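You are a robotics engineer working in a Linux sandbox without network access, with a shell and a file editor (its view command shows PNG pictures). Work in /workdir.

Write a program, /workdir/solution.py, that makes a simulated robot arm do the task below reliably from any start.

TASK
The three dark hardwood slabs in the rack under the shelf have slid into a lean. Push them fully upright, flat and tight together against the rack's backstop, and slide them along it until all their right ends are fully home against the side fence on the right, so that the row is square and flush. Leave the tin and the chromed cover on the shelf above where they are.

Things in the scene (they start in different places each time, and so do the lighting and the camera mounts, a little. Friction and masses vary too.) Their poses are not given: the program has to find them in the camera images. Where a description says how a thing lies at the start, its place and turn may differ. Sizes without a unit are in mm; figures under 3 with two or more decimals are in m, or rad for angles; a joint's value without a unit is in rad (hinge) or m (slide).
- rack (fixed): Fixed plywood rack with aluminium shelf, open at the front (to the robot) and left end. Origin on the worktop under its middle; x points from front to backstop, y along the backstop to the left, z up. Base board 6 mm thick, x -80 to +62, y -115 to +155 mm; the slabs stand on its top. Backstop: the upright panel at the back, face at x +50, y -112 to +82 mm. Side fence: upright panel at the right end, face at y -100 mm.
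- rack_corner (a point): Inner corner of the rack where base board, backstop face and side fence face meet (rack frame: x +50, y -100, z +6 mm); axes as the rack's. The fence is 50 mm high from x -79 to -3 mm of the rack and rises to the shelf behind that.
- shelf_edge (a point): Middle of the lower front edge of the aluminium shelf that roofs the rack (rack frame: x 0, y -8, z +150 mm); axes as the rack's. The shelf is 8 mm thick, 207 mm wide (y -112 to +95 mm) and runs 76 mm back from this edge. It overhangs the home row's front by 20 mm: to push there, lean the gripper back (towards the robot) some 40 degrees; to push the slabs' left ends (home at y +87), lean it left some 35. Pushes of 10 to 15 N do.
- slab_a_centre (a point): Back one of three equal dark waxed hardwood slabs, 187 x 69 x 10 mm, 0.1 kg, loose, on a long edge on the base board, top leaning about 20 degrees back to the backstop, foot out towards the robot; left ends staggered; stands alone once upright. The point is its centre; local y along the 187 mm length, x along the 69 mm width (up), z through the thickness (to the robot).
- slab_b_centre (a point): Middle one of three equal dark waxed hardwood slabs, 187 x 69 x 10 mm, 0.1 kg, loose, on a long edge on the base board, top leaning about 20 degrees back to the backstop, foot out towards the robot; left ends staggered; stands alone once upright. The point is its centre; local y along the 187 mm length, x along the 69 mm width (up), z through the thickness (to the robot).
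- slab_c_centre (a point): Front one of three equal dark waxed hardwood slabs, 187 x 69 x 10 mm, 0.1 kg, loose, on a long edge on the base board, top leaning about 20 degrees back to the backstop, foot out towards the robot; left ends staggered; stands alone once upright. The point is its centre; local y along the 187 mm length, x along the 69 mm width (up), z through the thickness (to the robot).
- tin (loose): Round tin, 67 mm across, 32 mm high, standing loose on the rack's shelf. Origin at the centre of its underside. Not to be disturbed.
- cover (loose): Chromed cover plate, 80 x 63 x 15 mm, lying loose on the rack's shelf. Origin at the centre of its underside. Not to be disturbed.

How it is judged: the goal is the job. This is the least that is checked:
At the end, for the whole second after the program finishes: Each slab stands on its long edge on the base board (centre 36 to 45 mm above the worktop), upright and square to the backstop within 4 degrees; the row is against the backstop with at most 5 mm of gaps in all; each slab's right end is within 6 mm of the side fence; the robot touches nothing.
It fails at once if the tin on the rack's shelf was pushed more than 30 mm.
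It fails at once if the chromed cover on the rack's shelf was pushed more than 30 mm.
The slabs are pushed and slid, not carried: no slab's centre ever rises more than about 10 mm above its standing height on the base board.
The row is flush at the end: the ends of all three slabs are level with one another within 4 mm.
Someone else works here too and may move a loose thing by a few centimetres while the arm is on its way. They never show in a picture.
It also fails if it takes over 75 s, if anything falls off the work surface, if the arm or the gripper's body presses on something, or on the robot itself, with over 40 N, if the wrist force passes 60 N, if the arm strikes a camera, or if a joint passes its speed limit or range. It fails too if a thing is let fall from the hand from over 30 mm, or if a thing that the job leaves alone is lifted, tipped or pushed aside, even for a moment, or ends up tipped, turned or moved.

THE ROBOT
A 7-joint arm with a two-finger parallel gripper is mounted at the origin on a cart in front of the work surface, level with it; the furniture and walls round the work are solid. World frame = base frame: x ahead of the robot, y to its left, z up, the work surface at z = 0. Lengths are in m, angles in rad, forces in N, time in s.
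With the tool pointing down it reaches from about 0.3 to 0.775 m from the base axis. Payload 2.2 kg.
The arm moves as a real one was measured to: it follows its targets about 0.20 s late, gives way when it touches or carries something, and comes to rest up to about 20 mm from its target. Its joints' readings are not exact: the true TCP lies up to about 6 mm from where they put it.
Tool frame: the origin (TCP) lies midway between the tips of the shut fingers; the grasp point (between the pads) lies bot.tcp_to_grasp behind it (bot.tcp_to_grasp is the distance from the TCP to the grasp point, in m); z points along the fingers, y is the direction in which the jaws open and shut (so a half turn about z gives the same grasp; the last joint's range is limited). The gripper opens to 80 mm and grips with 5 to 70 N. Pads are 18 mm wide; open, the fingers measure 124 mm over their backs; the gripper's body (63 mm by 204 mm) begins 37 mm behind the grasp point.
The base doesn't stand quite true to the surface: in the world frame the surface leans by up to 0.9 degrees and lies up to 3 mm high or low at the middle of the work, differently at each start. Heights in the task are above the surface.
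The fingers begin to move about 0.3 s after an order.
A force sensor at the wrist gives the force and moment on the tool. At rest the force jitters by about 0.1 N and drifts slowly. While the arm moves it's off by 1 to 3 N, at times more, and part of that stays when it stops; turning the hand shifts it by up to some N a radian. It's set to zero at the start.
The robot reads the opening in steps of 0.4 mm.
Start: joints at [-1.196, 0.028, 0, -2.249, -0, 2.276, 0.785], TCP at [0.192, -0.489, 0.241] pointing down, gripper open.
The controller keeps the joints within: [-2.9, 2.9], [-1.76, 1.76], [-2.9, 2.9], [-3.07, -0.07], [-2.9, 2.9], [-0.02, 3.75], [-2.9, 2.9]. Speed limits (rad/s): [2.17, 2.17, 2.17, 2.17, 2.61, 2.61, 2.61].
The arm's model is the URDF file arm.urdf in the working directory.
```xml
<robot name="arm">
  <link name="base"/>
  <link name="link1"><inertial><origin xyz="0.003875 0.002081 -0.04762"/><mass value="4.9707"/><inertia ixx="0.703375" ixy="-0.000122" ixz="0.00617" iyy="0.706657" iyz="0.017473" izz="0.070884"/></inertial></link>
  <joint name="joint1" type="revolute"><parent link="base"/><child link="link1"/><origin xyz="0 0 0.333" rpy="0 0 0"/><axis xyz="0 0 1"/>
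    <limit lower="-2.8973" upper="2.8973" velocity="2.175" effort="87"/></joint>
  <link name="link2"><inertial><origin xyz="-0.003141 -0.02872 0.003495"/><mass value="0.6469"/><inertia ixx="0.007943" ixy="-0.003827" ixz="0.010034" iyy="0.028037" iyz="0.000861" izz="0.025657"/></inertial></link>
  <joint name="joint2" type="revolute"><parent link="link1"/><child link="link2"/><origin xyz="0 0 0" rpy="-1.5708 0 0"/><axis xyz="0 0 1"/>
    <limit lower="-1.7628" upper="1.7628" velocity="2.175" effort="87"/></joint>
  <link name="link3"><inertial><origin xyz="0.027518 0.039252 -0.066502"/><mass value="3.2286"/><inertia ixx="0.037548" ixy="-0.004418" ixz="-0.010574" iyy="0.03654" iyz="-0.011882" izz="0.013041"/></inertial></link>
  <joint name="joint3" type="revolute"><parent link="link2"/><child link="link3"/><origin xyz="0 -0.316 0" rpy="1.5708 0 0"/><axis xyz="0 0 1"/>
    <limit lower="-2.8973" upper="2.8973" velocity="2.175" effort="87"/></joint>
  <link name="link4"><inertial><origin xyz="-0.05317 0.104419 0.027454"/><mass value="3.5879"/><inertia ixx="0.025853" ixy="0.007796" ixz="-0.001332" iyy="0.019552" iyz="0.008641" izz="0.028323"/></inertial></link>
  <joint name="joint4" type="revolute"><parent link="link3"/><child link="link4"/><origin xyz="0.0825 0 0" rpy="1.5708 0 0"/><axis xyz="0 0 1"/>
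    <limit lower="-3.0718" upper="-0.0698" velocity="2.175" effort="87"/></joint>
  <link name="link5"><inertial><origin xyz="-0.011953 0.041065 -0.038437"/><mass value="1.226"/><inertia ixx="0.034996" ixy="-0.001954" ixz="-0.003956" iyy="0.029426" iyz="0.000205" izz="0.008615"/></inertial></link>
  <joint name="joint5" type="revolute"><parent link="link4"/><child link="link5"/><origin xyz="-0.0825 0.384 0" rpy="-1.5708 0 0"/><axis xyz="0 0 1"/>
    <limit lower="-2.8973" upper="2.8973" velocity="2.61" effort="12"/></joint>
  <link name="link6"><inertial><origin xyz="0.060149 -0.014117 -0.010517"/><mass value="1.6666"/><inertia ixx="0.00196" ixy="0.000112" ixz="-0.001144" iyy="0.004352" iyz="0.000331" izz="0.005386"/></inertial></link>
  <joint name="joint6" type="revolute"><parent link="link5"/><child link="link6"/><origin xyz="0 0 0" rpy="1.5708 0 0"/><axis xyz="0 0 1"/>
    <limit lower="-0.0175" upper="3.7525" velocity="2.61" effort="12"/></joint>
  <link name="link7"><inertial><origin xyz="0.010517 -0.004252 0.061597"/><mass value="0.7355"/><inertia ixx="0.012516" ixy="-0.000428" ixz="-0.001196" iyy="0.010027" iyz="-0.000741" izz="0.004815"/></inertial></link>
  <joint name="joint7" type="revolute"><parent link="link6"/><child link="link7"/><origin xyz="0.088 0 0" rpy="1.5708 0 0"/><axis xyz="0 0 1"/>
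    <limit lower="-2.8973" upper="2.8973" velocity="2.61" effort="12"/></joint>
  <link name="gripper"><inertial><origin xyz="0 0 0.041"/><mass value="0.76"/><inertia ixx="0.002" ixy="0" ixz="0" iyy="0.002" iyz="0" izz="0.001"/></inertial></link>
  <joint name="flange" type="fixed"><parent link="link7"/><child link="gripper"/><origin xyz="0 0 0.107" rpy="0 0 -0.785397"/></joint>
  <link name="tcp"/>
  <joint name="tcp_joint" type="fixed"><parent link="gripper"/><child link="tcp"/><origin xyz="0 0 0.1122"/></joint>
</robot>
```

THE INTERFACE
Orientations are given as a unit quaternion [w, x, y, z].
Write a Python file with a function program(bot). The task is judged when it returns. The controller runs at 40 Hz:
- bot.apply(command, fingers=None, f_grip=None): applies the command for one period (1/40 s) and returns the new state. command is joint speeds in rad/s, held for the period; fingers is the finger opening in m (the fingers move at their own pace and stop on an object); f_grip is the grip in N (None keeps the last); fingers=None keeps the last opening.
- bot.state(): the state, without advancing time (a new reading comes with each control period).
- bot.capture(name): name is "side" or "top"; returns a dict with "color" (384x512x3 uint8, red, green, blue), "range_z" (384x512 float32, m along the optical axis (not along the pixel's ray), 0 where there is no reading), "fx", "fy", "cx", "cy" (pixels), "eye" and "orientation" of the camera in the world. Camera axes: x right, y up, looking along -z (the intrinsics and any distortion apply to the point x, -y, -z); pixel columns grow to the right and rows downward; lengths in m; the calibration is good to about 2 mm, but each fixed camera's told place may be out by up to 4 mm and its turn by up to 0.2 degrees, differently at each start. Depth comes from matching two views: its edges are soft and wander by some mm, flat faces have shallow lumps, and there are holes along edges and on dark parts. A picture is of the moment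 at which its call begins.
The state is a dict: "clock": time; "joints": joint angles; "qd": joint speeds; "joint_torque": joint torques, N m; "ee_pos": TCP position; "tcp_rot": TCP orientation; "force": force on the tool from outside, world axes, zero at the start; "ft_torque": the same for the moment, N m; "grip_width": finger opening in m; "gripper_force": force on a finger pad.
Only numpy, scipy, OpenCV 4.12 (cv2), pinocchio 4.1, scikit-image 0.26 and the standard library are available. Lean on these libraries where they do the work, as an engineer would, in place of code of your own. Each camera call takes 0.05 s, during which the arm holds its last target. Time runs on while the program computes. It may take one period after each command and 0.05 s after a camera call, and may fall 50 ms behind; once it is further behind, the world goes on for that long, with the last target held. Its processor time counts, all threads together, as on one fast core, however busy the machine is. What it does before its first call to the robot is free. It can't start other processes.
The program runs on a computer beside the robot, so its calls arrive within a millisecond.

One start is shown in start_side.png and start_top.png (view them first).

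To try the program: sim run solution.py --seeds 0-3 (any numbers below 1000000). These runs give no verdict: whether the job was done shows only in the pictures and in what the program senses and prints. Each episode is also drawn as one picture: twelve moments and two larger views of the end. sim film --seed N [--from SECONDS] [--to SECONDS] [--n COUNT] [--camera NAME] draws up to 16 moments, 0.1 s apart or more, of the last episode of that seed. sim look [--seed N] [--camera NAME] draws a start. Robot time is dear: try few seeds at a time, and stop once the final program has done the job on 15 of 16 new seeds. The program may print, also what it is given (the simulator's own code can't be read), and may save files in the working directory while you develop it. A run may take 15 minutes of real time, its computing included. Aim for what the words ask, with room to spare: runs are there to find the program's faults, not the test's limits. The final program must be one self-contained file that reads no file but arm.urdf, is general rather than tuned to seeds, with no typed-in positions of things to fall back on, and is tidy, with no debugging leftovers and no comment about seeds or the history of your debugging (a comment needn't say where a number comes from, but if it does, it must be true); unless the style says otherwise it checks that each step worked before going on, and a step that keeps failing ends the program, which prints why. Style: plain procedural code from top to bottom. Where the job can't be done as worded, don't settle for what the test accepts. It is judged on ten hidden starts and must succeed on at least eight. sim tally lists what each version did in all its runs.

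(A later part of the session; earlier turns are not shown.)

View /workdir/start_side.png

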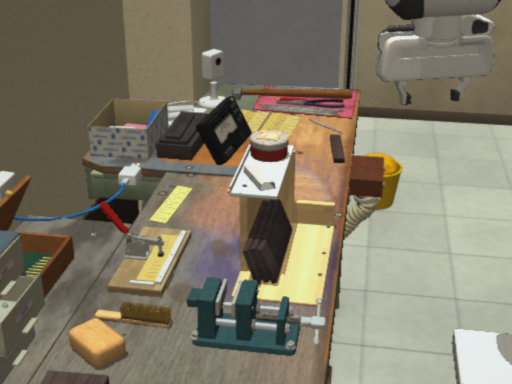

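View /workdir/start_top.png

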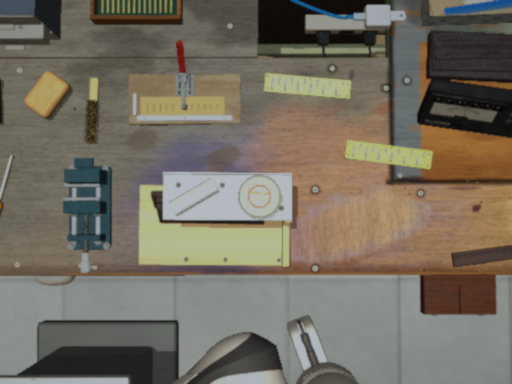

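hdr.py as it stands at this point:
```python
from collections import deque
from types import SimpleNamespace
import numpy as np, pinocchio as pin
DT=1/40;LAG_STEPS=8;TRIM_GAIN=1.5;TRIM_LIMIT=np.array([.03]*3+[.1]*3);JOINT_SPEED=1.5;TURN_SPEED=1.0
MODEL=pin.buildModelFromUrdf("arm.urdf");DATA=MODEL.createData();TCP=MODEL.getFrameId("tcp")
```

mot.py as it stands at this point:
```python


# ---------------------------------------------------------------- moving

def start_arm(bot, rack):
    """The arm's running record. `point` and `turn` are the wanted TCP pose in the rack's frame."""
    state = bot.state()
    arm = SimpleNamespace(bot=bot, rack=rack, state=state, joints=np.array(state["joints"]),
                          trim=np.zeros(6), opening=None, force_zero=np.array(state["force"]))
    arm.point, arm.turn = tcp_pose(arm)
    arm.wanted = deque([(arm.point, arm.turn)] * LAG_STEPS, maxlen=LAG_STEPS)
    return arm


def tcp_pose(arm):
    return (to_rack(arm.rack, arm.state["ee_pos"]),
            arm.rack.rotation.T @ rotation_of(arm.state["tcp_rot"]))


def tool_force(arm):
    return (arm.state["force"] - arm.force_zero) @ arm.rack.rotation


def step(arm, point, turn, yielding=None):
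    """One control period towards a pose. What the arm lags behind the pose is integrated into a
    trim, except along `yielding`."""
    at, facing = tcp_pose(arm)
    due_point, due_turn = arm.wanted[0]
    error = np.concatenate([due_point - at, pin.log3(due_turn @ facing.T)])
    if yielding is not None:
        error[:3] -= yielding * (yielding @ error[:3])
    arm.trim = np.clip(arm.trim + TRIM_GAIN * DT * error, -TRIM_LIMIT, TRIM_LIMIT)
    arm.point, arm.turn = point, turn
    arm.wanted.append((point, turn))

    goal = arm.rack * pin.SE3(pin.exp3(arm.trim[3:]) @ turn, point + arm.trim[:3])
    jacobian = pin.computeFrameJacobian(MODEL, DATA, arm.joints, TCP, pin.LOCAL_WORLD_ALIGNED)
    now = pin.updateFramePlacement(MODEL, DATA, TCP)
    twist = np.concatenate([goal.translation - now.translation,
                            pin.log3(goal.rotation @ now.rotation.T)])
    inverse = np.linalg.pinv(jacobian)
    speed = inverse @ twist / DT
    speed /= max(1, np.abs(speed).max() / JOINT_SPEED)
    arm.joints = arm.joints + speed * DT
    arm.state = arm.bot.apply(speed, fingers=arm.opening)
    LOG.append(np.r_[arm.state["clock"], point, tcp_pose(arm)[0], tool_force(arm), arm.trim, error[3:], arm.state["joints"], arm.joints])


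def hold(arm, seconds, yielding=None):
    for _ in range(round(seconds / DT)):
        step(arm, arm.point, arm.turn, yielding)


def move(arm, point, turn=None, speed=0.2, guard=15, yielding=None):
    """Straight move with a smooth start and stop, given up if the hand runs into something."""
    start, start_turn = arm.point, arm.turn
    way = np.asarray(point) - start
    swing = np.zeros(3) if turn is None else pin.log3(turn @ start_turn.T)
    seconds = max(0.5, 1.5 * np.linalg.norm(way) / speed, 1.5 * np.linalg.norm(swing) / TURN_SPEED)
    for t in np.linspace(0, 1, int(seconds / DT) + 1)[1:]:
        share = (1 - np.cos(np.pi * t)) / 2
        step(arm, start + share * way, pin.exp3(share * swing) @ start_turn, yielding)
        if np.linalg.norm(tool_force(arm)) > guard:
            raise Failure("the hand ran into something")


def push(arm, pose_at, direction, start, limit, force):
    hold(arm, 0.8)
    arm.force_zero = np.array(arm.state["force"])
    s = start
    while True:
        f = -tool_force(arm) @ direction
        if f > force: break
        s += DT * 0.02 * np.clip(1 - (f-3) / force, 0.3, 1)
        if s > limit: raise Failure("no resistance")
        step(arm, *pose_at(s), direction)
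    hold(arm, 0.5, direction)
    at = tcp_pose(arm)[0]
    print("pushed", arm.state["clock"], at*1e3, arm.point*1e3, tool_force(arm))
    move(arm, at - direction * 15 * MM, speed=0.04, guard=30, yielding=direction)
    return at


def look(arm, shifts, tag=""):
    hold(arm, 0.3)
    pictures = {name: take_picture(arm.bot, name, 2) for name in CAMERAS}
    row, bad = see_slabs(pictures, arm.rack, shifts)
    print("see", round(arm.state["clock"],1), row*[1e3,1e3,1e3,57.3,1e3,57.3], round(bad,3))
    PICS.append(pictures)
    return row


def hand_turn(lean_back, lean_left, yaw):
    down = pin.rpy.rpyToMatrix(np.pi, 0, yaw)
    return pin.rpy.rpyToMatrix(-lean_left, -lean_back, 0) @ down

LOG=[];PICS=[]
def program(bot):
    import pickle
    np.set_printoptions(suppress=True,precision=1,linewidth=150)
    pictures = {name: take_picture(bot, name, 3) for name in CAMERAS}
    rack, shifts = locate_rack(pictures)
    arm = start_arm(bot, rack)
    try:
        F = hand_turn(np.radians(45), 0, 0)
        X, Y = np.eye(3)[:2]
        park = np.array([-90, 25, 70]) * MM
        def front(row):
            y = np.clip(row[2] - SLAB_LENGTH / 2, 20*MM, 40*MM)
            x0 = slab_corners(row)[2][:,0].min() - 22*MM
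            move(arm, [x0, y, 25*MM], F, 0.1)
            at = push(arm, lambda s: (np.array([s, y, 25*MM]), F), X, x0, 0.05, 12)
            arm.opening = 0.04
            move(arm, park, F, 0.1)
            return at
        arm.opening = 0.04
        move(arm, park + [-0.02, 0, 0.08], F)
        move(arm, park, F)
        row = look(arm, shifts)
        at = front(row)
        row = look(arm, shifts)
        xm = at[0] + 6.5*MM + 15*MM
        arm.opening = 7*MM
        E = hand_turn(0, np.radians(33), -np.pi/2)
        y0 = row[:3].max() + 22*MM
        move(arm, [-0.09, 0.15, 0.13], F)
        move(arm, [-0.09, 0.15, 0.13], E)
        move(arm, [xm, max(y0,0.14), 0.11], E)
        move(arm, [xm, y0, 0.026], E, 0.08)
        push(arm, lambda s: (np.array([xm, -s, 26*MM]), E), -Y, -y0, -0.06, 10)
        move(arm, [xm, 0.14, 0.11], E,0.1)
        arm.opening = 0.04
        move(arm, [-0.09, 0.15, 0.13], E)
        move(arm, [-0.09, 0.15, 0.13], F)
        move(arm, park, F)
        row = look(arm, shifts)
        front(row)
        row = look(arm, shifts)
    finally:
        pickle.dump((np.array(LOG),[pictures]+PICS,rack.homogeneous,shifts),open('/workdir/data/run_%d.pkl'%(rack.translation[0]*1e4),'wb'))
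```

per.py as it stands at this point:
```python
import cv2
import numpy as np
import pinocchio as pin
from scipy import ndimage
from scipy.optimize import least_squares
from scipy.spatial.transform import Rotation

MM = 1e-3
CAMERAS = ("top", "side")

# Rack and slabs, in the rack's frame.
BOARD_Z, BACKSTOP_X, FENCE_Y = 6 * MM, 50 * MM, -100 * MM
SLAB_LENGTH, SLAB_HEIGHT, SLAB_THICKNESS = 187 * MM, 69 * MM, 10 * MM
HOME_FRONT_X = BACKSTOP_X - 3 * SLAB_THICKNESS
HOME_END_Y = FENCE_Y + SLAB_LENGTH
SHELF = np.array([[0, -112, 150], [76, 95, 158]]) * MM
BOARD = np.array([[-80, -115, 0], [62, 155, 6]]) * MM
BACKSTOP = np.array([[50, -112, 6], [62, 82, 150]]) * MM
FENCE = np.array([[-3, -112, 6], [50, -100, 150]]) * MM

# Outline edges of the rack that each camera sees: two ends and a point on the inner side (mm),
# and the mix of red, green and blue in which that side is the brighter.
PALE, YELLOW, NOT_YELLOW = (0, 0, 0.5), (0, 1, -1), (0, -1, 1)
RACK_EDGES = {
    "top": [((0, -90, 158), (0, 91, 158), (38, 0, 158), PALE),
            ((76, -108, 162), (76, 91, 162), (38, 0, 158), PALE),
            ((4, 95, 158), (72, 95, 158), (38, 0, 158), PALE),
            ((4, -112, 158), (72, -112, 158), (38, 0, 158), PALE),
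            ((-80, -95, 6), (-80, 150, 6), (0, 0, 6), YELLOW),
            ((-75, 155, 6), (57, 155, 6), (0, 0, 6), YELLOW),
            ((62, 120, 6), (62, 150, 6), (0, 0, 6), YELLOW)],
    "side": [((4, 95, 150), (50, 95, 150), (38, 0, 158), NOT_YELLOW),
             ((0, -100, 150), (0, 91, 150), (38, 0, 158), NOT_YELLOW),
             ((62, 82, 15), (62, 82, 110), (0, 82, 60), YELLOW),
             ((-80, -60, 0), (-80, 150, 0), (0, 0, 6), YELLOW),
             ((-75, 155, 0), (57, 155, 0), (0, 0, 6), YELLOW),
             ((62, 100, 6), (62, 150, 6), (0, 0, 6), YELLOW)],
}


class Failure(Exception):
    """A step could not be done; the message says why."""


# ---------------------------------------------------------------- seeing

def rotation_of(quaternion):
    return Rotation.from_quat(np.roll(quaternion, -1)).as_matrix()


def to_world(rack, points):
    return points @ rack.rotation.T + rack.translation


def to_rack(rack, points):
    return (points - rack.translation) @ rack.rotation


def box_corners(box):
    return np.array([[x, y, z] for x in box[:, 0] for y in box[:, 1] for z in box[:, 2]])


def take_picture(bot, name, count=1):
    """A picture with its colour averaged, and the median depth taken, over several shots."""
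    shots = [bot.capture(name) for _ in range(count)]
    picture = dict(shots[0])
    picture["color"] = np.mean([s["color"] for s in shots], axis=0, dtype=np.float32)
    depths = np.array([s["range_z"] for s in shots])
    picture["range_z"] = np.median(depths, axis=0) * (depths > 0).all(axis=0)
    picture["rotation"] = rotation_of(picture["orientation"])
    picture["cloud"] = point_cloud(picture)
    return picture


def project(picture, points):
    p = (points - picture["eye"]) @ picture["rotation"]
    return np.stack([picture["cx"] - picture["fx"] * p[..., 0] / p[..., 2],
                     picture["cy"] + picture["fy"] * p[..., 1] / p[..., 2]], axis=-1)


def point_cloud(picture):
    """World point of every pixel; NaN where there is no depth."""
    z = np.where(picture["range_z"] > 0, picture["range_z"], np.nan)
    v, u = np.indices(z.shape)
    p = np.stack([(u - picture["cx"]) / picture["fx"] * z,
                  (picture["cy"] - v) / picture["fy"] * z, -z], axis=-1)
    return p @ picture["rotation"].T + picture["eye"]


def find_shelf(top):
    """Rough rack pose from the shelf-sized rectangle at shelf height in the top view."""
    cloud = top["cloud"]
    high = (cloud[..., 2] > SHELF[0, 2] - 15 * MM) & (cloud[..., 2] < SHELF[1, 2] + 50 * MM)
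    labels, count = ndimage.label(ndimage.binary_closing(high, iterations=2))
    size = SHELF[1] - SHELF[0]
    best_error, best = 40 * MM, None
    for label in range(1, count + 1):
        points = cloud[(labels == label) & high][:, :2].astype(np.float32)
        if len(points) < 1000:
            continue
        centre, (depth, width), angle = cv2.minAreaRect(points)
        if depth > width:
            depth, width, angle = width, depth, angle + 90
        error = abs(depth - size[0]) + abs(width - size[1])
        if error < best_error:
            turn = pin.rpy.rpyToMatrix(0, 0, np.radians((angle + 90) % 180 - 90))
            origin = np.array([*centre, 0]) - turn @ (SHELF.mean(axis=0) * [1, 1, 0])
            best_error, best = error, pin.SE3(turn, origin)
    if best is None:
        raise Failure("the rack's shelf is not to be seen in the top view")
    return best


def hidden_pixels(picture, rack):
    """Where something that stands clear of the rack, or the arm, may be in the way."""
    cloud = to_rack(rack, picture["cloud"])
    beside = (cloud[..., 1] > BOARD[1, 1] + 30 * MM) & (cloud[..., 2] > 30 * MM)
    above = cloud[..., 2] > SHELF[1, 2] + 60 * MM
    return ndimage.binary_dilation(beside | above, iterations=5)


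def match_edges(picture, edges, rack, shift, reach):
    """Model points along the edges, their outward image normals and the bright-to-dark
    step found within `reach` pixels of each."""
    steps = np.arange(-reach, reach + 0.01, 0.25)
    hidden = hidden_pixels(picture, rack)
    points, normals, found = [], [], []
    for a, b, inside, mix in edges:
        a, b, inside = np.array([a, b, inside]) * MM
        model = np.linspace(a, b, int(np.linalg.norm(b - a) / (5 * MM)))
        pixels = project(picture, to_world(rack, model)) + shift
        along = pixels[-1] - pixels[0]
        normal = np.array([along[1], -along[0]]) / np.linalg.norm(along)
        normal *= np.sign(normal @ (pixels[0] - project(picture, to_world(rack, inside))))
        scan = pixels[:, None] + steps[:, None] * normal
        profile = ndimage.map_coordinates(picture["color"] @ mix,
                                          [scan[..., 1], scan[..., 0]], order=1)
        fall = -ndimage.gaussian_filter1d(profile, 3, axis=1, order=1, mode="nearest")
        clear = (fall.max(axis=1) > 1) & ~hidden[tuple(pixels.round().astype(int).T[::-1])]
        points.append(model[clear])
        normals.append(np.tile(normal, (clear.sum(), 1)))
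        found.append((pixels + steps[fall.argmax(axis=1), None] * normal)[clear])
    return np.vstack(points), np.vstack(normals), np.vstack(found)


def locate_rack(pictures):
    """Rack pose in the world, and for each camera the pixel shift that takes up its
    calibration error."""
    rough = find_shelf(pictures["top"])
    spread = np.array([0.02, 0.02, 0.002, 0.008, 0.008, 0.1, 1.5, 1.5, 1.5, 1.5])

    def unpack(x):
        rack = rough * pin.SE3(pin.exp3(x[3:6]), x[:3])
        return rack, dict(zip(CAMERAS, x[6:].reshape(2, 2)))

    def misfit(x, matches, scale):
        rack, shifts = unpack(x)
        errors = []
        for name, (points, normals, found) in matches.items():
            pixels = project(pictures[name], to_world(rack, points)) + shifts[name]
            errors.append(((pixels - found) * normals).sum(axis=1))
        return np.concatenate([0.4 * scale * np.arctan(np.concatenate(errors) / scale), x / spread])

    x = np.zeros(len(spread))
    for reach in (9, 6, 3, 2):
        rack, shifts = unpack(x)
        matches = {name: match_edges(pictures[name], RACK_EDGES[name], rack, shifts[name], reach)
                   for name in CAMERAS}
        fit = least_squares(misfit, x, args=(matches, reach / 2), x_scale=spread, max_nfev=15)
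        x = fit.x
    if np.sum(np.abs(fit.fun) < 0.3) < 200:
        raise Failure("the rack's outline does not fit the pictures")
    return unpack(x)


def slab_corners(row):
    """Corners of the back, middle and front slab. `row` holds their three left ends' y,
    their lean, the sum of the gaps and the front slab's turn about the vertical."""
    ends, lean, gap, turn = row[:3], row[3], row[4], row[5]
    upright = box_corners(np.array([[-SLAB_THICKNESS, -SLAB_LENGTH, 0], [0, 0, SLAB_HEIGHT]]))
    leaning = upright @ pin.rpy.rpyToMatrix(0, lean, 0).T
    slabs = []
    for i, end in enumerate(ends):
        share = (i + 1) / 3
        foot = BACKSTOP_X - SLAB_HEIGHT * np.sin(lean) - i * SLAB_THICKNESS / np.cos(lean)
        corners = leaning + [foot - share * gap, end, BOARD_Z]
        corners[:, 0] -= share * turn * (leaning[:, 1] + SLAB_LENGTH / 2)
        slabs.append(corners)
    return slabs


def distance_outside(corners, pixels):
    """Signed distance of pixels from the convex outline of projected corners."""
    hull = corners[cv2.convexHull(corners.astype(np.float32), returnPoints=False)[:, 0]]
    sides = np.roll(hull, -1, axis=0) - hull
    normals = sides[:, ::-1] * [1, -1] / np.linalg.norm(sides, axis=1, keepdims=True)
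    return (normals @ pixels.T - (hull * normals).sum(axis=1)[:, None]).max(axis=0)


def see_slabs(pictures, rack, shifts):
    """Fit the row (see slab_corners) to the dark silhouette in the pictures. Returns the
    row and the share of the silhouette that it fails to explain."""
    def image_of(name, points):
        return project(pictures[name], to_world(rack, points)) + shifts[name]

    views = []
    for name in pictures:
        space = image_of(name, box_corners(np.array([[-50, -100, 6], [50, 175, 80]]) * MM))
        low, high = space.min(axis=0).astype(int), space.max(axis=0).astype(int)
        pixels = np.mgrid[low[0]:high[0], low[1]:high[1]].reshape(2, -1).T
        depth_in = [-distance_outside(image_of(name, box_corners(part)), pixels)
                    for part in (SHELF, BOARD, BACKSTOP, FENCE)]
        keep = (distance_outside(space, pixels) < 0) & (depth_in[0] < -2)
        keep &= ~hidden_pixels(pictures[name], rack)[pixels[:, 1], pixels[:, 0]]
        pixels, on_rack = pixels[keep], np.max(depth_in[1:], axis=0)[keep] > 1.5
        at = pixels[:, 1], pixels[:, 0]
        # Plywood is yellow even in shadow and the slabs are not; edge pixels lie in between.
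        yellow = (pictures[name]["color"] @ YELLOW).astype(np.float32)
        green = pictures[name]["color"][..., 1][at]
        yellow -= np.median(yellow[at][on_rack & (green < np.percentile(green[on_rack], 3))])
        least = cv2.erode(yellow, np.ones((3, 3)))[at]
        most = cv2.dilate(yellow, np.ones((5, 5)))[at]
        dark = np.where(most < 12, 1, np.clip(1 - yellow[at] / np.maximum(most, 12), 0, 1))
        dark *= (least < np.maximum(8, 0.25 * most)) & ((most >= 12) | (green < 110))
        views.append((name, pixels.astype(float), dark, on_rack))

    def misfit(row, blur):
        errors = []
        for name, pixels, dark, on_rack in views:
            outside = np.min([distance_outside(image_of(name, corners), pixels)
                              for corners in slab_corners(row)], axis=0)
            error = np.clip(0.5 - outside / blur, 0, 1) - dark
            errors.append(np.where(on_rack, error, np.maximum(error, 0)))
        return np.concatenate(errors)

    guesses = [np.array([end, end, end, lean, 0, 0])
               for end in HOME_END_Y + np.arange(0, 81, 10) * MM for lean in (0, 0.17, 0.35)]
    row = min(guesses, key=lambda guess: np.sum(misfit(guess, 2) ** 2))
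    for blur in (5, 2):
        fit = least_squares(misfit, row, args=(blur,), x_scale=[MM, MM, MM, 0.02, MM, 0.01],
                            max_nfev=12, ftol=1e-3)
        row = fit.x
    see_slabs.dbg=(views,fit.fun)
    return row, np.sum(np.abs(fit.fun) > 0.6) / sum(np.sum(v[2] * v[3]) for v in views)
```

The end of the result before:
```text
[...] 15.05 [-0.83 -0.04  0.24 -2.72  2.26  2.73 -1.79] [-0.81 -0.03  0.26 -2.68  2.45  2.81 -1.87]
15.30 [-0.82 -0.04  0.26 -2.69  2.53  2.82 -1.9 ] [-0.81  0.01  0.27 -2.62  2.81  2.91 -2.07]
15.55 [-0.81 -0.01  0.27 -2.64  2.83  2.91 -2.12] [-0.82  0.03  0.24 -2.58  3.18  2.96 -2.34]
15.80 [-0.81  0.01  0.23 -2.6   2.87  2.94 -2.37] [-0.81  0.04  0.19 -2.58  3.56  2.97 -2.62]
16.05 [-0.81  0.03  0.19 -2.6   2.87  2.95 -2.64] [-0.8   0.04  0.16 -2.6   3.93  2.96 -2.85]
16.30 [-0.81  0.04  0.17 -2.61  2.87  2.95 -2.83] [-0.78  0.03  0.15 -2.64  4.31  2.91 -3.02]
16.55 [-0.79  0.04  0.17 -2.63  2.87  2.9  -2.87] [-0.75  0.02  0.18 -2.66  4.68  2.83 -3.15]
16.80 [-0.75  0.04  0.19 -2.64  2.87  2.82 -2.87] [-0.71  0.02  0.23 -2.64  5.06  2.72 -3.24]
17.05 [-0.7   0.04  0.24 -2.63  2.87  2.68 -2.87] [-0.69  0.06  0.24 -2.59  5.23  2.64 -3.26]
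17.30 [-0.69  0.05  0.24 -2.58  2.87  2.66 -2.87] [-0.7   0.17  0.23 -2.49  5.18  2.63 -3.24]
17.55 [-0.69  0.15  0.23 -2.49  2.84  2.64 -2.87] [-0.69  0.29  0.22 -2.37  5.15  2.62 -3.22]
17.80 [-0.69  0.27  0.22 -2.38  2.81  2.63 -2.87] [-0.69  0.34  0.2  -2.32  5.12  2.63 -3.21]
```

```bash
cd /workdir; python - <<'E'
import pickle,numpy as np
from scipy.optimize import least_squares
np.set_printoptions(suppress=True,precision=3,linewidth=200)
L=pickle.load(open('data/run_4466.pkl','rb'))[0]
t=np.arange(L[0,0],15.3,.025)
idx=np.searchsorted(L[:,0],t+1e-3)-1
C=L[idx,26:33];Q=np.array([np.interp(t,L[:,0],L[:,19+j]) for j in range(7)]).T
V=np.gradient(Q,.025,axis=0);A=np.gradient(V,.025,axis=0)
ok=((t<6.8)|(t>11.1))
for j in range(7):
  for d in (0,1,2,3,4):
    k=ok&(abs(V[:,j])>.015);k[:5]=False
    X=np.c_[V[:,j],np.sign(V[:,j]),np.ones(len(t)),A[:,j]][k];y=(np.roll(C[:,j],d)-Q[:,j])[k]
    p=np.linalg.lstsq(X,y,rcond=None)[0]
    if d in(0,2,4):print(j+1,d,p*[1,1e3,1e3,1],np.std(X@p-y).round(4),k.sum())
E
cat > ik.py <<'E'
from hdr import *
from scipy.optimize import least_squares
np.set_printoptions(suppress=True,precision=2,linewidth=200)
def hand_turn(b,l,yaw): return pin.rpy.rpyToMatrix(-l,-b,0)@pin.rpy.rpyToMatrix(np.pi,0,yaw)
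def fk(q): pin.framesForwardKinematics(MODEL,DATA,q);return DATA.oMf[TCP].copy()
def ik(T,seed):
    f=lambda q:np.r_[pin.log6(fk(q).actInv(T)).vector,.003*(q-seed)]
    r=least_squares(f,seed,bounds=(MODEL.lowerPositionLimit+.15,MODEL.upperPositionLimit-.15));return r.x,np.abs(r.fun[:6]).max()
if __name__=='__main__':
 for name,p,b,l,seeds in(('F',[.014,.025,.025],.75,0,[(0,[-.9,.4,0,-2.3,1.6,2.5,-1.7]),(np.pi,[-.9,.4,0,-2.3,1.6,2.5,1.4]),(np.pi,[-1.5,.6,.6,-2.3,1.2,2.3,1.4]),(np.pi,[-.3,.6,-.6,-2.3,2,2.5,1.])]),
   ('E',[.035,.095,.025],0,.62,[(-np.pi/2,[-.4,.4,0,-2.2,-.9,2.2,2.4]),(np.pi/2,[-.4,.4,0,-2.2,-.9,2.2,-.6])])):
  for yaw,seed in seeds:
    print(name,yaw)
    for o in([.44,-.34,.05],[.44,-.40,-.22],[.53,-.34,-.22],[.53,-.4,.05]):
        T=pin.SE3(pin.rpy.rpyToMatrix(0,0,o[2]),np.array([*o[:2],0]))*pin.SE3(hand_turn(b,l,yaw),np.array(p))
        q,e=ik(T,np.array(seed));J=pin.computeFrameJacobian(MODEL,DATA,q,TCP,pin.LOCAL_WORLD_ALIGNED);fk(q)
        print('  ',q,round(e,4),np.linalg.svd(J)[1][-1].round(3),T.actInv(DATA.oMi[5]).translation, DATA.oMi[5].translation)
E
python ik.py
```

```text
1 0 [ 0.175  7.266 -4.378  0.018] 0.0028 273
1 2 [ 0.133  6.992 -4.384  0.011] 0.0025 273
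1 4 [ 0.087  6.905 -4.389  0.006] 0.0025 273
2 0 [  0.219  23.729 -10.296   0.028] 0.0059 225
2 2 [  0.19   19.735 -10.791   0.018] 0.0035 225
2 4 [  0.153  17.056 -11.124   0.009] 0.0035 225
3 0 [0.17  2.167 0.678 0.013] 0.0028 227
3 2 [0.129 2.052 0.592 0.008] 0.0024 227
3 4 [0.082 2.067 0.527 0.003] 0.0023 227
4 0 [ 0.24  15.557 -2.264  0.028] 0.0075 320
4 2 [ 0.208 13.049 -1.869  0.017] 0.0064 320
4 4 [ 0.168 11.429 -1.634  0.008] 0.006 320
5 0 [ 0.177 18.022  2.742  0.011] 0.0045 231
5 2 [ 0.128 17.448  2.537  0.004] 0.003 231
5 4 [ 0.079 17.033  2.579 -0.001] 0.0028 231
6 0 [ 0.171 22.258 -2.565  0.012] 0.007 299
6 2 [ 0.126 21.746 -2.703  0.005] 0.0068 299
6 4 [ 0.077 21.438 -2.748 -0.001] 0.0069 299
7 0 [ 0.193 17.918 -0.578  0.012] 0.0069 262
7 2 [ 0.145 17.948  0.241  0.004] 0.0059 262
7 4 [ 0.095 18.307  0.421 -0.002] 0.0058 262
F 0
   [-0.73  0.54  0.07 -2.22  2.01  2.66 -1.86] 0.0 0.162 [ 0.08 -0.04 -0.22] [ 0.36 -0.28  0.24]
   [-0.69  0.61 -0.   -2.08  2.2   2.75 -1.81] 0.0 0.151 [ 0.08 -0.05 -0.22] [ 0.38 -0.31  0.24]
   [-0.46  0.69 -0.04 -1.92  2.36  2.86 -1.78] 0.0 0.134 [ 0.07 -0.05 -0.22] [ 0.47 -0.25  0.24]
   [-0.71  0.73  0.09 -1.88  1.74  2.73 -1.55] 0.0 0.144 [ 0.06 -0.06 -0.22] [ 0.43 -0.32  0.23]
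F 3.141592653589793
   [-0.73  0.54  0.08 -2.22  2.01  2.66  1.28] 0.0 0.162 [-0.08  0.04 -0.22] [ 0.36 -0.28  0.24]
   [-0.7   0.61  0.   -2.08  2.2   2.75  1.33] 0.0 0.15 [-0.08  0.05 -0.22] [ 0.38 -0.31  0.24]
   [-0.47  0.69 -0.03 -1.92  2.36  2.86  1.36] 0.0 0.134 [-0.07  0.05 -0.22] [ 0.47 -0.25  0.24]
   [-0.71  0.73  0.09 -1.88  1.74  2.73  1.59] 0.0 0.144 [-0.06  0.06 -0.22] [ 0.43 -0.32  0.23]
F 3.141592653589793
   [-1.14  0.61  0.49 -2.19  2.    2.85  1.14] 0.0 0.121 [-0.08  0.03 -0.22] [ 0.36 -0.29  0.24]
   [-1.01  0.64  0.32 -2.04  2.24  2.88  1.15] 0.0001 0.126 [-0.08  0.03 -0.22] [ 0.38 -0.33  0.24]
   [-0.67  0.7   0.17 -1.89  2.44  2.94  1.17] 0.0001 0.126 [-0.08  0.03 -0.22] [ 0.47 -0.27  0.24]
   [-1.13  0.83  0.58 -1.87  1.53  3.01  1.55] 0.0 0.089 [-0.06  0.06 -0.22] [ 0.44 -0.32  0.23]
F 3.141592653589793
   [-0.25  0.57 -0.41 -2.25  2.05  2.46  1.41] 0.0 0.203 [-0.07  0.05 -0.22] [ 0.35 -0.27  0.23]
   [-0.3   0.65 -0.4  -2.12  2.2   2.58  1.51] 0.0 0.182 [-0.07  0.06 -0.22] [ 0.37 -0.3   0.23]
   [-0.2   0.71 -0.3  -1.96  2.31  2.75  1.55] 0.0 0.152 [-0.06  0.06 -0.22] [ 0.46 -0.24  0.23]
   [-0.26  0.77 -0.41 -1.91  1.9   2.48  1.68] 0.0 0.184 [-0.06  0.07 -0.22] [ 0.43 -0.31  0.22]
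E -1.5707963267948966
   [ 0.49  0.75 -0.85 -2.35 -0.61  3.03  2.75] 0.0001 0.168 [ 0.03  0.08 -0.22] [ 0.38 -0.15  0.22]
   [ 0.19  0.76 -0.66 -2.11 -0.51  2.77  2.75] 0.0 0.176 [ 0.03  0.08 -0.22] [ 0.44 -0.2   0.22]
   [ 0.2   0.84 -0.54 -1.85 -0.41  2.55  2.75] 0.0 0.169 [ 0.03  0.08 -0.22] [ 0.53 -0.14  0.22]
   [ 0.03  0.77 -0.49 -1.96 -0.8   2.8   2.75] 0.0 0.16 [ 0.03  0.08 -0.22] [ 0.47 -0.21  0.22]
E 1.5707963267948966
   [-0.36  0.51 -0.04 -2.25 -1.43  2.6   0.09] 0.0 0.174 [-0.07 -0.06 -0.22] [ 0.41 -0.17  0.24]
   [-0.37  0.63 -0.1  -2.04 -1.09  2.52 -0.05] 0.0 0.189 [-0.06 -0.07 -0.22] [ 0.45 -0.22  0.24]
   [-0.26  0.75 -0.03 -1.8  -0.92  2.35 -0.12] 0.0 0.177 [-0.05 -0.07 -0.22] [ 0.54 -0.16  0.24]
   [-0.36  0.7  -0.08 -1.92 -1.18  2.6  -0.2 ] 0.0 0.174 [-0.05 -0.07 -0.22] [ 0.48 -0.22  0.23]
```

```bash
cd /workdir; cat > head.py <<'E'
"""Stand the three slabs up against the rack's backstop and slide them home to the side fence.

The rack and the slabs are found in the two camera pictures. The fingertips push the front slab
low on its face until the row is upright, push all three left ends together until the fence
stops them, and press the row to the backstop once more. Each push ends on wrist force and is
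checked in new pictures. Positions are in the rack's frame unless they are called world.
"""
from collections import deque
from types import SimpleNamespace

import cv2
import numpy as np
import pinocchio as pin
from scipy import ndimage
from scipy.interpolate import CubicSpline
from scipy.optimize import least_squares
from scipy.spatial.transform import Rotation

E
cat > consts.py <<'E'
# Arm.
MODEL = pin.buildModelFromUrdf("arm.urdf")
DATA = MODEL.createData()
TCP = MODEL.getFrameId("tcp")
DT = 1 / 40
LAG_STEPS = 8
JOINT_SPEED = np.array([1.2, 1.2, 1.2, 1.2, 1.8, 1.8, 1.8])
JOINT_MARGIN = 0.1
JOINT_FRICTION = np.array([6, 14, 2, 10, 14, 17, 14]) * 1e-3   # lead that sets a joint moving
TRIM_GAIN = 1.5
TRIM_LIMIT = np.array([0.025] * 3 + [0.08] * 3)
BODY_START, BODY_HALF_THICKNESS = 46 * MM, 31.5 * MM
TIP_HALF_WIDTH = 9 * MM
# Postures that pick the wrist's branch for each kind of push and for swinging between them.
FRONT_POSTURE = np.array([-0.4, 0.5, -0.35, -2.2, 2.0, 2.5, -1.7])
SWING_POSTURE = np.array([-0.4, 0.0, -0.2, -2.4, 0.2, 2.4, -0.7])
END_POSTURE = np.array([-0.35, 0.5, -0.05, -2.1, -1.2, 2.5, 0.0])

# Pushes.
X_AXIS, Y_AXIS = np.eye(3)[:2]
FRONT_LEAN = np.radians(45)
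FRONT_OPENING = 50 * MM    # two well spread contacts keep the row square
END_OPENING = 7 * MM       # the tips span all three ends, yet no slab fits between them
PUSH_HEIGHT = 24 * MM      # low, so that the slabs slide and do not tip
PUSH_SPEED = 0.02
STAND_OFF = 16 * MM
FRONT_PARK = np.array([-90, 25, 80]) * MM
SWING_POINT = np.array([-130, 130, 190]) * MM
END_PARK = np.array([35, 175, 130]) * MM
TIME_LIMIT = 75


E
cat > mot.py <<'E'


# ---------------------------------------------------------------- moving

def hand_turn(lean_back, lean_left, yaw):
    """Tool orientation: pointing down, jaws along y turned by `yaw`, then leaned."""
    return pin.rpy.rpyToMatrix(-lean_left, -lean_back, 0) @ pin.rpy.rpyToMatrix(np.pi, 0, yaw)


def forward(joints):
    pin.framesForwardKinematics(MODEL, DATA, joints)
    return DATA.oMf[TCP].copy()


def solve_joints(rack, point, turn, posture):
    """Joint angles, within their limits and near `posture`, that put the TCP at a pose."""
    goal = rack * pin.SE3(turn, np.asarray(point))

    def misfit(joints):
        return np.concatenate([pin.log6(forward(joints).actInv(goal)).vector,
                               0.003 * (joints - posture)])

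    fit = least_squares(misfit, posture, bounds=(MODEL.lowerPositionLimit + 2 * JOINT_MARGIN,
                                                 MODEL.upperPositionLimit - 2 * JOINT_MARGIN))
    if np.abs(fit.fun[:6]).max() > 2 * MM:
        raise Failure("the rack is out of the arm's reach")
    return fit.x


def start_arm(bot, rack):
    """The arm's running record; `point` and `turn` are the wanted pose of the TCP."""
    state = bot.state()
    arm = SimpleNamespace(bot=bot, rack=rack, state=state, joints=np.array(state["joints"]),
                          lead=np.zeros(7), opening=None, force_zero=np.array(state["force"]))
    restart_tracking(arm)
    return arm


def restart_tracking(arm):
    pose = arm.rack.actInv(forward(arm.joints))
    arm.point, arm.turn, arm.trim = pose.translation.copy(), pose.rotation.copy(), np.zeros(6)
    arm.wanted = deque([(arm.point, arm.turn)] * LAG_STEPS, maxlen=LAG_STEPS)


def tcp_point(arm):
    return to_rack(arm.rack, arm.state["ee_pos"])


def tool_force(arm):
    return (arm.state["force"] - arm.force_zero) @ arm.rack.rotation


def zero_force(arm):
    arm.force_zero = np.array(arm.state["force"])


def drive(arm, joints, guard):
    """One control period towards joint angles, leading each joint by its friction."""
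    if np.any(joints < MODEL.lowerPositionLimit + JOINT_MARGIN) or \
            np.any(joints > MODEL.upperPositionLimit - JOINT_MARGIN):
        raise Failure("a joint would leave its range")
    change = joints - arm.joints
    change /= max(1, np.max(np.abs(change) / (JOINT_SPEED * DT)))
    lead_change = np.clip(6 * change, -0.3 * DT, 0.3 * DT)
    lead = np.clip(arm.lead + lead_change, -JOINT_FRICTION, JOINT_FRICTION)
    arm.state = arm.bot.apply((change + lead - arm.lead) / DT, fingers=arm.opening)
    arm.joints, arm.lead = arm.joints + change, lead
    LOG.append(np.r_[arm.state["clock"], arm.point, tcp_point(arm), tool_force(arm), arm.trim, pin.log3(arm.turn@(arm.rack.rotation.T @ rotation_of(arm.state["tcp_rot"])).T), arm.state["joints"], arm.joints]) #DBG
    if np.linalg.norm(tool_force(arm)) > guard:
        raise Failure("the hand ran into something")


def step(arm, point, turn, guard, learn=np.ones(6)):
    """One control period towards a pose. The tracking error is integrated into a trim, on
    each axis by the share that `learn` gives."""
    due_point, due_turn = arm.wanted[0]
    facing = arm.rack.rotation.T @ rotation_of(arm.state["tcp_rot"])
    error = np.concatenate([due_point - tcp_point(arm), pin.log3(due_turn @ facing.T)])
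    arm.trim = np.clip(arm.trim + TRIM_GAIN * DT * learn * error, -TRIM_LIMIT, TRIM_LIMIT)
    arm.point, arm.turn = point, turn
    arm.wanted.append((point, turn))

    goal = arm.rack * pin.SE3(pin.exp3(arm.trim[3:]) @ turn, point + arm.trim[:3])
    now = forward(arm.joints)
    twist = np.concatenate([goal.translation - now.translation,
                            pin.log3(goal.rotation @ now.rotation.T)])
    jacobian = pin.computeFrameJacobian(MODEL, DATA, arm.joints, TCP, pin.LOCAL_WORLD_ALIGNED)
    drive(arm, arm.joints + np.linalg.pinv(jacobian) @ twist, guard)


def hold(arm, seconds, guard=15, learn=np.ones(6)):
    for _ in range(round(seconds / DT)):
        step(arm, arm.point, arm.turn, guard, learn)


def move(arm, point, turn, speed, guard=15, learn=np.full(6, 0.3)):
    """Straight move with a smooth start and stop."""
    start, start_turn = arm.point, arm.turn
    way, swing = np.asarray(point) - start, pin.log3(turn @ start_turn.T)
    seconds = max(0.5, np.pi / 2 * np.linalg.norm(way) / speed, 2 * np.linalg.norm(swing))
    for t in np.linspace(0, 1, round(seconds / DT) + 1)[1:]:
        share = (1 - np.cos(np.pi * t)) / 2
        step(arm, start + share * way, pin.exp3(share * swing) @ start_turn, guard, learn)


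def travel(arm, *postures):
    """Smooth move in joint space through the given joint angles."""
    knots = np.array([arm.joints, *postures])
    lengths = np.max(np.abs(np.diff(knots, axis=0)) / JOINT_SPEED, axis=1)
    path = CubicSpline(np.append(0, np.cumsum(lengths)) / lengths.sum(), knots)
    seconds = max(1.0, 1.7 * lengths.sum())
    for t in np.linspace(0, 1, round(seconds / DT) + 1)[1:]:
        drive(arm, path((1 - np.cos(np.pi * t)) / 2), guard=20)
    for _ in range(LAG_STEPS):
        drive(arm, arm.joints, guard=20)
    restart_tracking(arm)
    zero_force(arm)


def push(arm, pose_at, direction, travel_limit, force):
    """Advance along pose_at(distance) until `force` resists, then back off. Returns where the
    TCP was stopped."""
    hold(arm, 0.7)
    zero_force(arm)
    across = np.append(1 - np.abs(direction), np.ones(3))
    frozen = np.zeros(6)
    distance, resistance = 0, 0
    while resistance < force:
        distance += PUSH_SPEED * DT * np.clip(1.3 - resistance / force, 0.4, 1)
        if (tcp_point(arm) - pose_at(0)[0]) @ direction > travel_limit or \
                distance > travel_limit + 50 * MM:
            raise Failure("a push met no firm resistance")
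        step(arm, *pose_at(distance), force + 15, across if resistance < 6 else frozen)
        resistance += 0.4 * (-tool_force(arm) @ direction - resistance)
    hold(arm, 0.3, force + 15, frozen)
    stop = tcp_point(arm)
    print("  stop", round(arm.state["clock"],1), stop*1e3, arm.point*1e3, tool_force(arm)) #DBG
    overrun = (arm.point - stop) @ direction
    move(arm, arm.point - (overrun + 12 * MM) * direction, arm.turn, 0.05, force + 15, frozen)
    return stop


# ---------------------------------------------------------------- the job

def look(arm, shifts, cameras=CAMERAS):
    """The row as it stands now (see slab_corners)."""
    for _ in range(3):
        hold(arm, 0.3)
        pictures = {name: take_picture(arm.bot, name, 2) for name in cameras}
        row, unexplained = see_slabs(pictures, arm.rack, shifts)
        PICS.append(pictures); print("  see", round(arm.state["clock"],1), row*[1e3,1e3,1e3,57.3,1e3,57.3], round(unexplained,3)) #DBG
        if unexplained < 0.25:
            return row
    raise Failure("the slabs do not look like a standing row; one may have fallen over")


def is_square(row):
    return abs(row[3]) < np.radians(4) and row[4] < 3.5 * MM and abs(row[5]) < np.radians(2)


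def is_home(row):
    return row[:3].max() < HOME_END_Y + 5 * MM


def push_front(arm, row, force):
    """Press the row upright against the backstop. Returns x of the front face as felt."""
    turn = hand_turn(FRONT_LEAN, 0, 0)
    tip = TIP_HALF_WIDTH * np.cos(FRONT_LEAN)
    # Near the slab's middle, but with both tips before the backstop and the body clear of the fence.
    y = np.clip(row[2] - SLAB_LENGTH / 2, 25 * MM, 40 * MM)
    start = np.array([slab_corners(row)[2][:, 0].min() - tip - STAND_OFF, y, PUSH_HEIGHT])
    move(arm, start, turn, 0.12)
    stop = push(arm, lambda distance: (start + distance * X_AXIS, turn), X_AXIS,
                HOME_FRONT_X + 10 * MM - start[0], force)
    move(arm, FRONT_PARK, turn, 0.2)
    return stop[0] + tip


def end_stance(y, obstacles):
    """Lean and height for the end push with the TCP at `y`: as leaned and as low as the
    things to the left of the rack allow."""
    for lean, z in np.linspace([np.radians(38), PUSH_HEIGHT], [np.radians(10), 45 * MM], 15):
        offsets = obstacles[:, 1:] - [y, z]
        behind = offsets @ [np.sin(lean), np.cos(lean)]
        beside = offsets @ [np.cos(lean), -np.sin(lean)]
        clearance = np.hypot(np.maximum(BODY_START - behind, 0),
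                             np.maximum(beside - BODY_HALF_THICKNESS, 0))
        if np.sum(clearance < 12 * MM) < 5:
            return np.array([lean, z])
    raise Failure("there is no room for the hand at the slabs' left ends")


def push_ends(arm, row, x, obstacles, force):
    """Slide the row to the fence with the fingertips across all three left ends."""
    start_y = max(row[:3].max(), SHELF[1, 1]) + TIP_HALF_WIDTH + STAND_OFF
    home_y = HOME_END_Y + TIP_HALF_WIDTH
    first, last = end_stance(start_y, obstacles), end_stance(home_y, obstacles)
    print("  stance", start_y*1e3, first*[57.3,1e3], last*[57.3,1e3], x*1e3) #DBG

    def pose_at(distance):
        lean, z = first + (last - first) * min(1, distance / (start_y - home_y))
        return np.array([x, start_y - distance, z]), hand_turn(0, lean, np.pi / 2)

    park = arm.point, arm.turn
    start, turn = pose_at(0)
    move(arm, [x, max(start_y, SHELF[1, 1] + 45 * MM), 95 * MM], turn, 0.15)
    move(arm, start, turn, 0.08, guard=8)
    stop = push(arm, pose_at, -Y_AXIS, start_y - HOME_END_Y + 10 * MM, force)
    move(arm, [x, stop[1] + 40 * MM, 95 * MM], arm.turn, 0.15)
    move(arm, *park, 0.2)
    return stop[1] - TIP_HALF_WIDTH * np.cos(last[0])


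def things_on_the_left(top, rack):
    """Points of whatever stands beyond the rack's open end, across the width of the hand."""
    points = to_rack(rack, top["cloud"]).reshape(-1, 3)
    low, high = np.array([[-80, 175, 25], [150, 300, 150]]) * MM
    return points[np.all((points > low) & (points < high), axis=1)]


def tidy_row(bot):
    pictures = {name: take_picture(bot, name, 3) for name in CAMERAS}
    rack, shifts = locate_rack(pictures)
    obstacles = things_on_the_left(pictures["top"], rack)
    PICS.append(pictures); INFO.extend([rack.homogeneous, shifts]); print("  rack", rack.translation*1e3, np.degrees(pin.rpy.matrixToRpy(rack.rotation))) #DBG
    front_turn, end_turn = hand_turn(FRONT_LEAN, 0, 0), hand_turn(0, np.radians(35), np.pi / 2)
    above_front = solve_joints(rack, FRONT_PARK + [-20 * MM, 0, 80 * MM], front_turn, FRONT_POSTURE)
    swing = solve_joints(rack, SWING_POINT, hand_turn(0, 0, np.pi / 4), SWING_POSTURE)
    above_ends = solve_joints(rack, END_PARK, end_turn, END_POSTURE)

    arm = start_arm(bot, rack)
    arm.opening = FRONT_OPENING
    travel(arm, above_front)
    move(arm, FRONT_PARK, front_turn, 0.2)
    row = look(arm, shifts)

    for attempt in range(3):
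        for force in (12, 16, 20):
            front_x = push_front(arm, row, force)
            row = look(arm, shifts)
            if is_square(row) and abs(front_x - HOME_FRONT_X) < 12 * MM:
                break
        else:
            raise Failure("the slabs will not stand up against the backstop")
        if attempt > 0 and is_home(row):
            return row
        if attempt == 1: raise Failure("dbg") #DBG
        arm.opening = END_OPENING
        move(arm, FRONT_PARK + [-20 * MM, 0, 80 * MM], front_turn, 0.2)
        travel(arm, swing, above_ends)
        row = look(arm, shifts, ["top"])
        end_y = push_ends(arm, row, front_x + 1.5 * SLAB_THICKNESS, obstacles, 10)
        print("  felt", front_x*1e3, end_y*1e3) #DBG
        arm.opening = FRONT_OPENING
        travel(arm, swing, above_front)
        move(arm, FRONT_PARK, front_turn, 0.2)
        row = look(arm, shifts)


LOG=[];PICS=[];INFO=[] #DBG
def program(bot):
    np.set_printoptions(suppress=True,precision=1,linewidth=150) #DBG
    try:
        tidy_row(bot)
        print("Done: the row is upright, tight and home.")
    except Failure as failure:
        print(f"Stopped: {failure}.")
    import pickle; pickle.dump((np.array(LOG),PICS,*INFO),open('/workdir/data/run_%d.pkl'%(INFO[0][0,3]*1e4),'wb')) #DBG
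E
python - <<'E'
p=open('per.py').read()
p=p[p.index('MM = 1e-3'):].replace('    see_slabs.dbg=(views,fit.fun)\n','')
p=p.replace('\nclass Failure',open('consts.py').read()+'class Failure')
open('dev.py','w').write(open('head.py').read()+p+open('mot.py').read())
E
cat > chk.py <<'E'
from dev import *
import dev
np.set_printoptions(suppress=True,precision=2,linewidth=200)
g=np.array([[x,y,z] for x in(-.032,0,.032) for y in np.linspace(-.102,.102,9) for z in(-.046,-.08,-.112)]+[[0,y,0] for y in(-.035,0,.035)]+[[.055*np.cos(a),.055*np.sin(a),z] for a in np.arange(8)*np.pi/4 for z in(-.13,-.17,-.22)])
boxes={'shelf+':np.array([[0,-112,0],[76,95,190]])*MM,'fence':np.array([[-80,-112,0],[0,-100,56]])*MM,'slab':np.array([[-10,-100,0],[50,140,76]])*MM,'vise':np.array([[-130,215,0],[90,330,85]])*MM,'table':np.array([[-1,-1,-1],[1,1,0]])}
class Bot:
    def __init__(s):s.q=np.array([-1.196,.028,0,-2.249,0,2.276,.785]);s.t=0;s.Q=[]
    def state(s):
        T=forward(s.q);return dict(joints=s.q.copy(),force=np.zeros(3),clock=s.t,ee_pos=T.translation.copy(),tcp_rot=np.roll(Rotation.from_matrix(T.rotation).as_quat(),1))
    def apply(s,v,fingers=None):s.q=s.q+v*DT;s.t+=DT;s.Q.append(s.q);return s.state()
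def rep(n,b,rack):
    P=np.vstack([to_rack(rack,to_world(forward(q),g)) for q in b.Q])
    print('  ',n,round(len(b.Q)*DT,1),{k:round(1e3*np.linalg.norm(np.maximum(np.maximum(B[0]-P,P-B[1]),0),axis=1).min()) for k,B in boxes.items()},b.q,(np.abs(np.diff(b.Q,axis=0)).max(0)/DT).max().round(2));b.Q=[]
for o in([.43,-.33,.08],[.43,-.41,-.25],[.54,-.33,-.25],[.54,-.41,.08]):
    rack=pin.SE3(pin.rpy.rpyToMatrix(0,0,o[2]),np.array([*o[:2],0]));b=Bot();arm=start_arm(b,rack);print(o)
    F,E=hand_turn(FRONT_LEAN,0,0),hand_turn(0,np.radians(35),np.pi/2)
    af=solve_joints(rack,FRONT_PARK+[-.02,0,.08],F,FRONT_POSTURE);sw=solve_joints(rack,SWING_POINT,hand_turn(0,0,np.pi/4),SWING_POSTURE);ae=solve_joints(rack,END_PARK,E,END_POSTURE)
    travel(arm,af);rep('in',b,rack);travel(arm,sw,ae);rep('swing',b,rack)
E
python chk.py
```

```text
[0.43, -0.33, 0.08]
   in 2.4 {'shelf+': 110, 'fence': 139, 'slab': 133, 'vise': 127, 'table': 161} [-0.48 -0.06 -0.42 -2.68  1.55  2.54 -1.59] 1.67
   swing 2.7 {'shelf+': 30, 'fence': 144, 'slab': 64, 'vise': 54, 'table': 127} [-0.26  0.15  0.06 -2.48 -1.15  2.5  -0.08] 1.66
[0.43, -0.41, -0.25]
   in 2.5 {'shelf+': 99, 'fence': 132, 'slab': 130, 'vise': 122, 'table': 149} [-0.44  0.05 -0.41 -2.58  1.91  2.71 -1.6 ] 1.65
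   swing 2.9 {'shelf+': 29, 'fence': 137, 'slab': 62, 'vise': 57, 'table': 126} [-0.35  0.38  0.04 -2.13 -0.93  2.3  -0.14] 1.66
[0.54, -0.33, -0.25]
   in 2.5 {'shelf+': 101, 'fence': 125, 'slab': 131, 'vise': 122, 'table': 148} [-0.25  0.14 -0.26 -2.44  2.29  2.88 -1.69] 1.66
   swing 3.3 {'shelf+': 32, 'fence': 136, 'slab': 62, 'vise': 55, 'table': 125} [-0.24  0.6   0.14 -1.76 -0.82  2.07 -0.16] 1.6
[0.54, -0.41, 0.08]
   in 2.3 {'shelf+': 116, 'fence': 136, 'slab': 128, 'vise': 120, 'table': 148} [-0.4   0.3  -0.45 -2.27  1.56  2.46 -1.43] 1.66
   swing 2.7 {'shelf+': 33, 'fence': 136, 'slab': 64, 'vise': 54, 'table': 126} [-0.35  0.42  0.06 -2.08 -1.07  2.47 -0.3 ] 1.67
```

```bash
cd /workdir; sed -i 's/\[-130, 130, 190\]/[-140, 170, 200]/; s/\[35, 175, 130\]/[20, 190, 140]/' dev.py; python chk.py | grep swing; sim run dev.py --seeds 2
```

```text
   swing 3.6 {'shelf+': 38, 'fence': 144, 'slab': 79, 'vise': 57, 'table': 137} [-0.25  0.08  0.07 -2.54 -1.12  2.48 -0.11] 1.56
   swing 2.9 {'shelf+': 52, 'fence': 137, 'slab': 79, 'vise': 57, 'table': 137} [-0.33  0.32  0.05 -2.19 -0.91  2.28 -0.12] 1.66
   swing 3.3 {'shelf+': 54, 'fence': 136, 'slab': 79, 'vise': 55, 'table': 135} [-0.22  0.55  0.15 -1.81 -0.81  2.06 -0.14] 1.59
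   swing 2.7 {'shelf+': 57, 'fence': 137, 'slab': 81, 'vise': 55, 'table': 136} [-0.33  0.36  0.06 -2.15 -1.06  2.47 -0.28] 1.66
seed 2: stopped at 36.92 s: the program stopped with an error, or used up its computing time (36.92 s, 0.29 s of it while the program computed)
  peaks (forces smoothed over 0.04 s; joint_speed as a share of its limit): {'wrist_N': 14.29, 'joint_speed': 0.64}
  printed:
    Traceback (most recent call last):
      File "/workdir/dev.py", line 553, in program
        import pickle; pickle.dump((np.array(LOG),PICS,*INFO),open('/workdir/data/run_%d.pkl'%(INFO[0][0,3]*1e4),'wb')) #DBG
                       ~~~~~~~~~~~^^^^^^^^^^^^^^^^^^^^^^^^^^^^^^^^^^^^^^^^^^^^^^^^^^^^^^^^^^^^^^^^^^^^^^^^^^^^^^^^^^^^^
    OSError: [Errno 27] File too large
      rack [ 446.6 -389.9   -1.2] [ 0.3 -0.  -2.7]
      see 3.8 [121.4 114.  109.6  17.5   3.7  -0.2] 0.019
      stop 9.9 [13.8 25.2 21.8] [40. 25. 24.] [-12.8   2.6   4. ]
      see 12.3 [119.6 113.7 105.   -1.2   0.5   0.8] 0.008
      see 16.1 [121.6 114.7 101.9   0.2   8.4  -5.9] 0.0
      stance 146.5513823113101 [38. 24.] [38. 24.] 35.15838084877346
      stop 23.4 [35.  89.2 23.3] [35.2 73.1 24. ] [-5.7 10.7  5.7]
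      felt 20.158380848773465 82.0930616150777
      see 29.3 [82.6 84.4 88.7 -2.3  3.  -0.3] 0.021
      stop 34.5 [13.3 26.1 23.4] [36.4 25.  24. ] [-12.5   3.1   6. ]
      see 36.7 [82.8 84.5 87.8 -1.5  2.  -0.1] 0.022
    Done: the row is upright, tight and home.
seed 2 drawn, picture: /workdir/pics/film_8_2.png
1 run
```

View /workdir/pics/film_8_2.png

```bash
cd /workdir; ls -la data; python - <<'E'
s=open('dev.py').read()
s=s.replace("pickle.dump((np.array(LOG),PICS,*INFO)","pickle.dump((np.array(LOG),[{n:{k:(np.round(v).astype(np.uint8) if k=='color' else v.astype(np.float16) if k=='range_z' else v) for k,v in p.items() if k!='cloud'} for n,p in P.items()} for P in PICS],*INFO)")
open('dev.py','w').write(s)
E
sim film --seed 2 --from 17 --to 26 --n 12 --camera top
```

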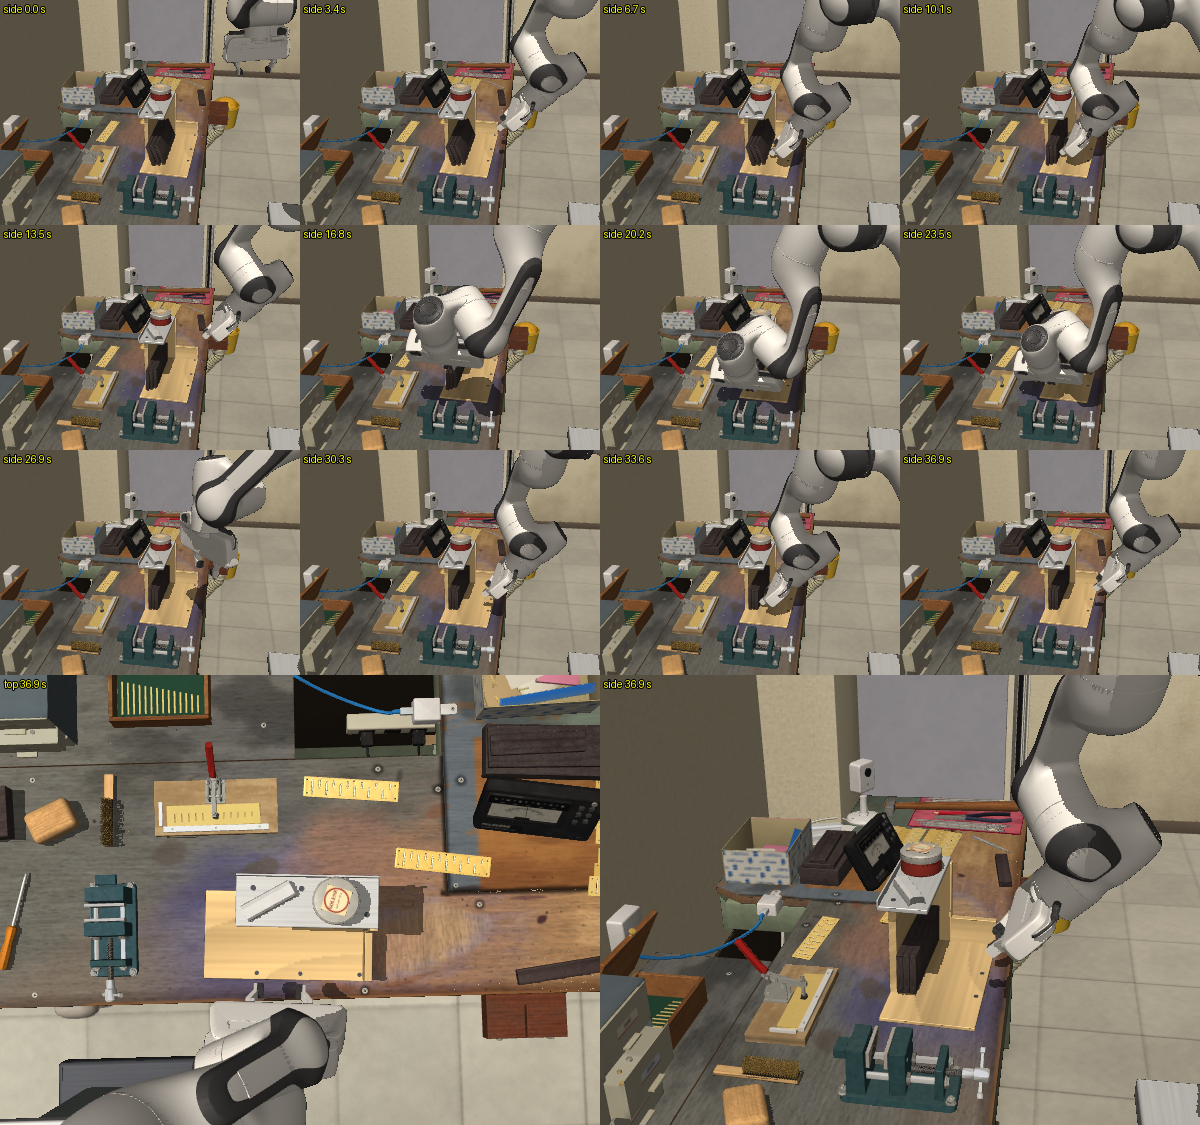

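```text
total 113952
drwxr-xr-x 2 agent agent     4096 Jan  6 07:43 .
drwxr-xr-x 4 agent agent     4096 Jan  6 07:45 ..
-rw-r--r-- 1 agent agent  8260013 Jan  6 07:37 cap1799221065864066206.pkl
-rw-r--r-- 1 agent agent  8260013 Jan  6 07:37 cap1799221066054828306.pkl
-rw-r--r-- 1 agent agent  8260013 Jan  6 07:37 cap1799221066217635849.pkl
-rw-r--r-- 1 agent agent  8260013 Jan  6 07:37 cap1799221066362156860.pkl
-rw-r--r-- 1 agent agent  8260013 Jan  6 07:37 cap1799221076509616707.pkl
-rw-r--r-- 1 agent agent  8260013 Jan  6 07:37 cap1799221076566521079.pkl
-rw-r--r-- 1 agent agent 67108864 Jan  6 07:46 run_4466.pkl
picture: /workdir/pics/part_0_2.png
```

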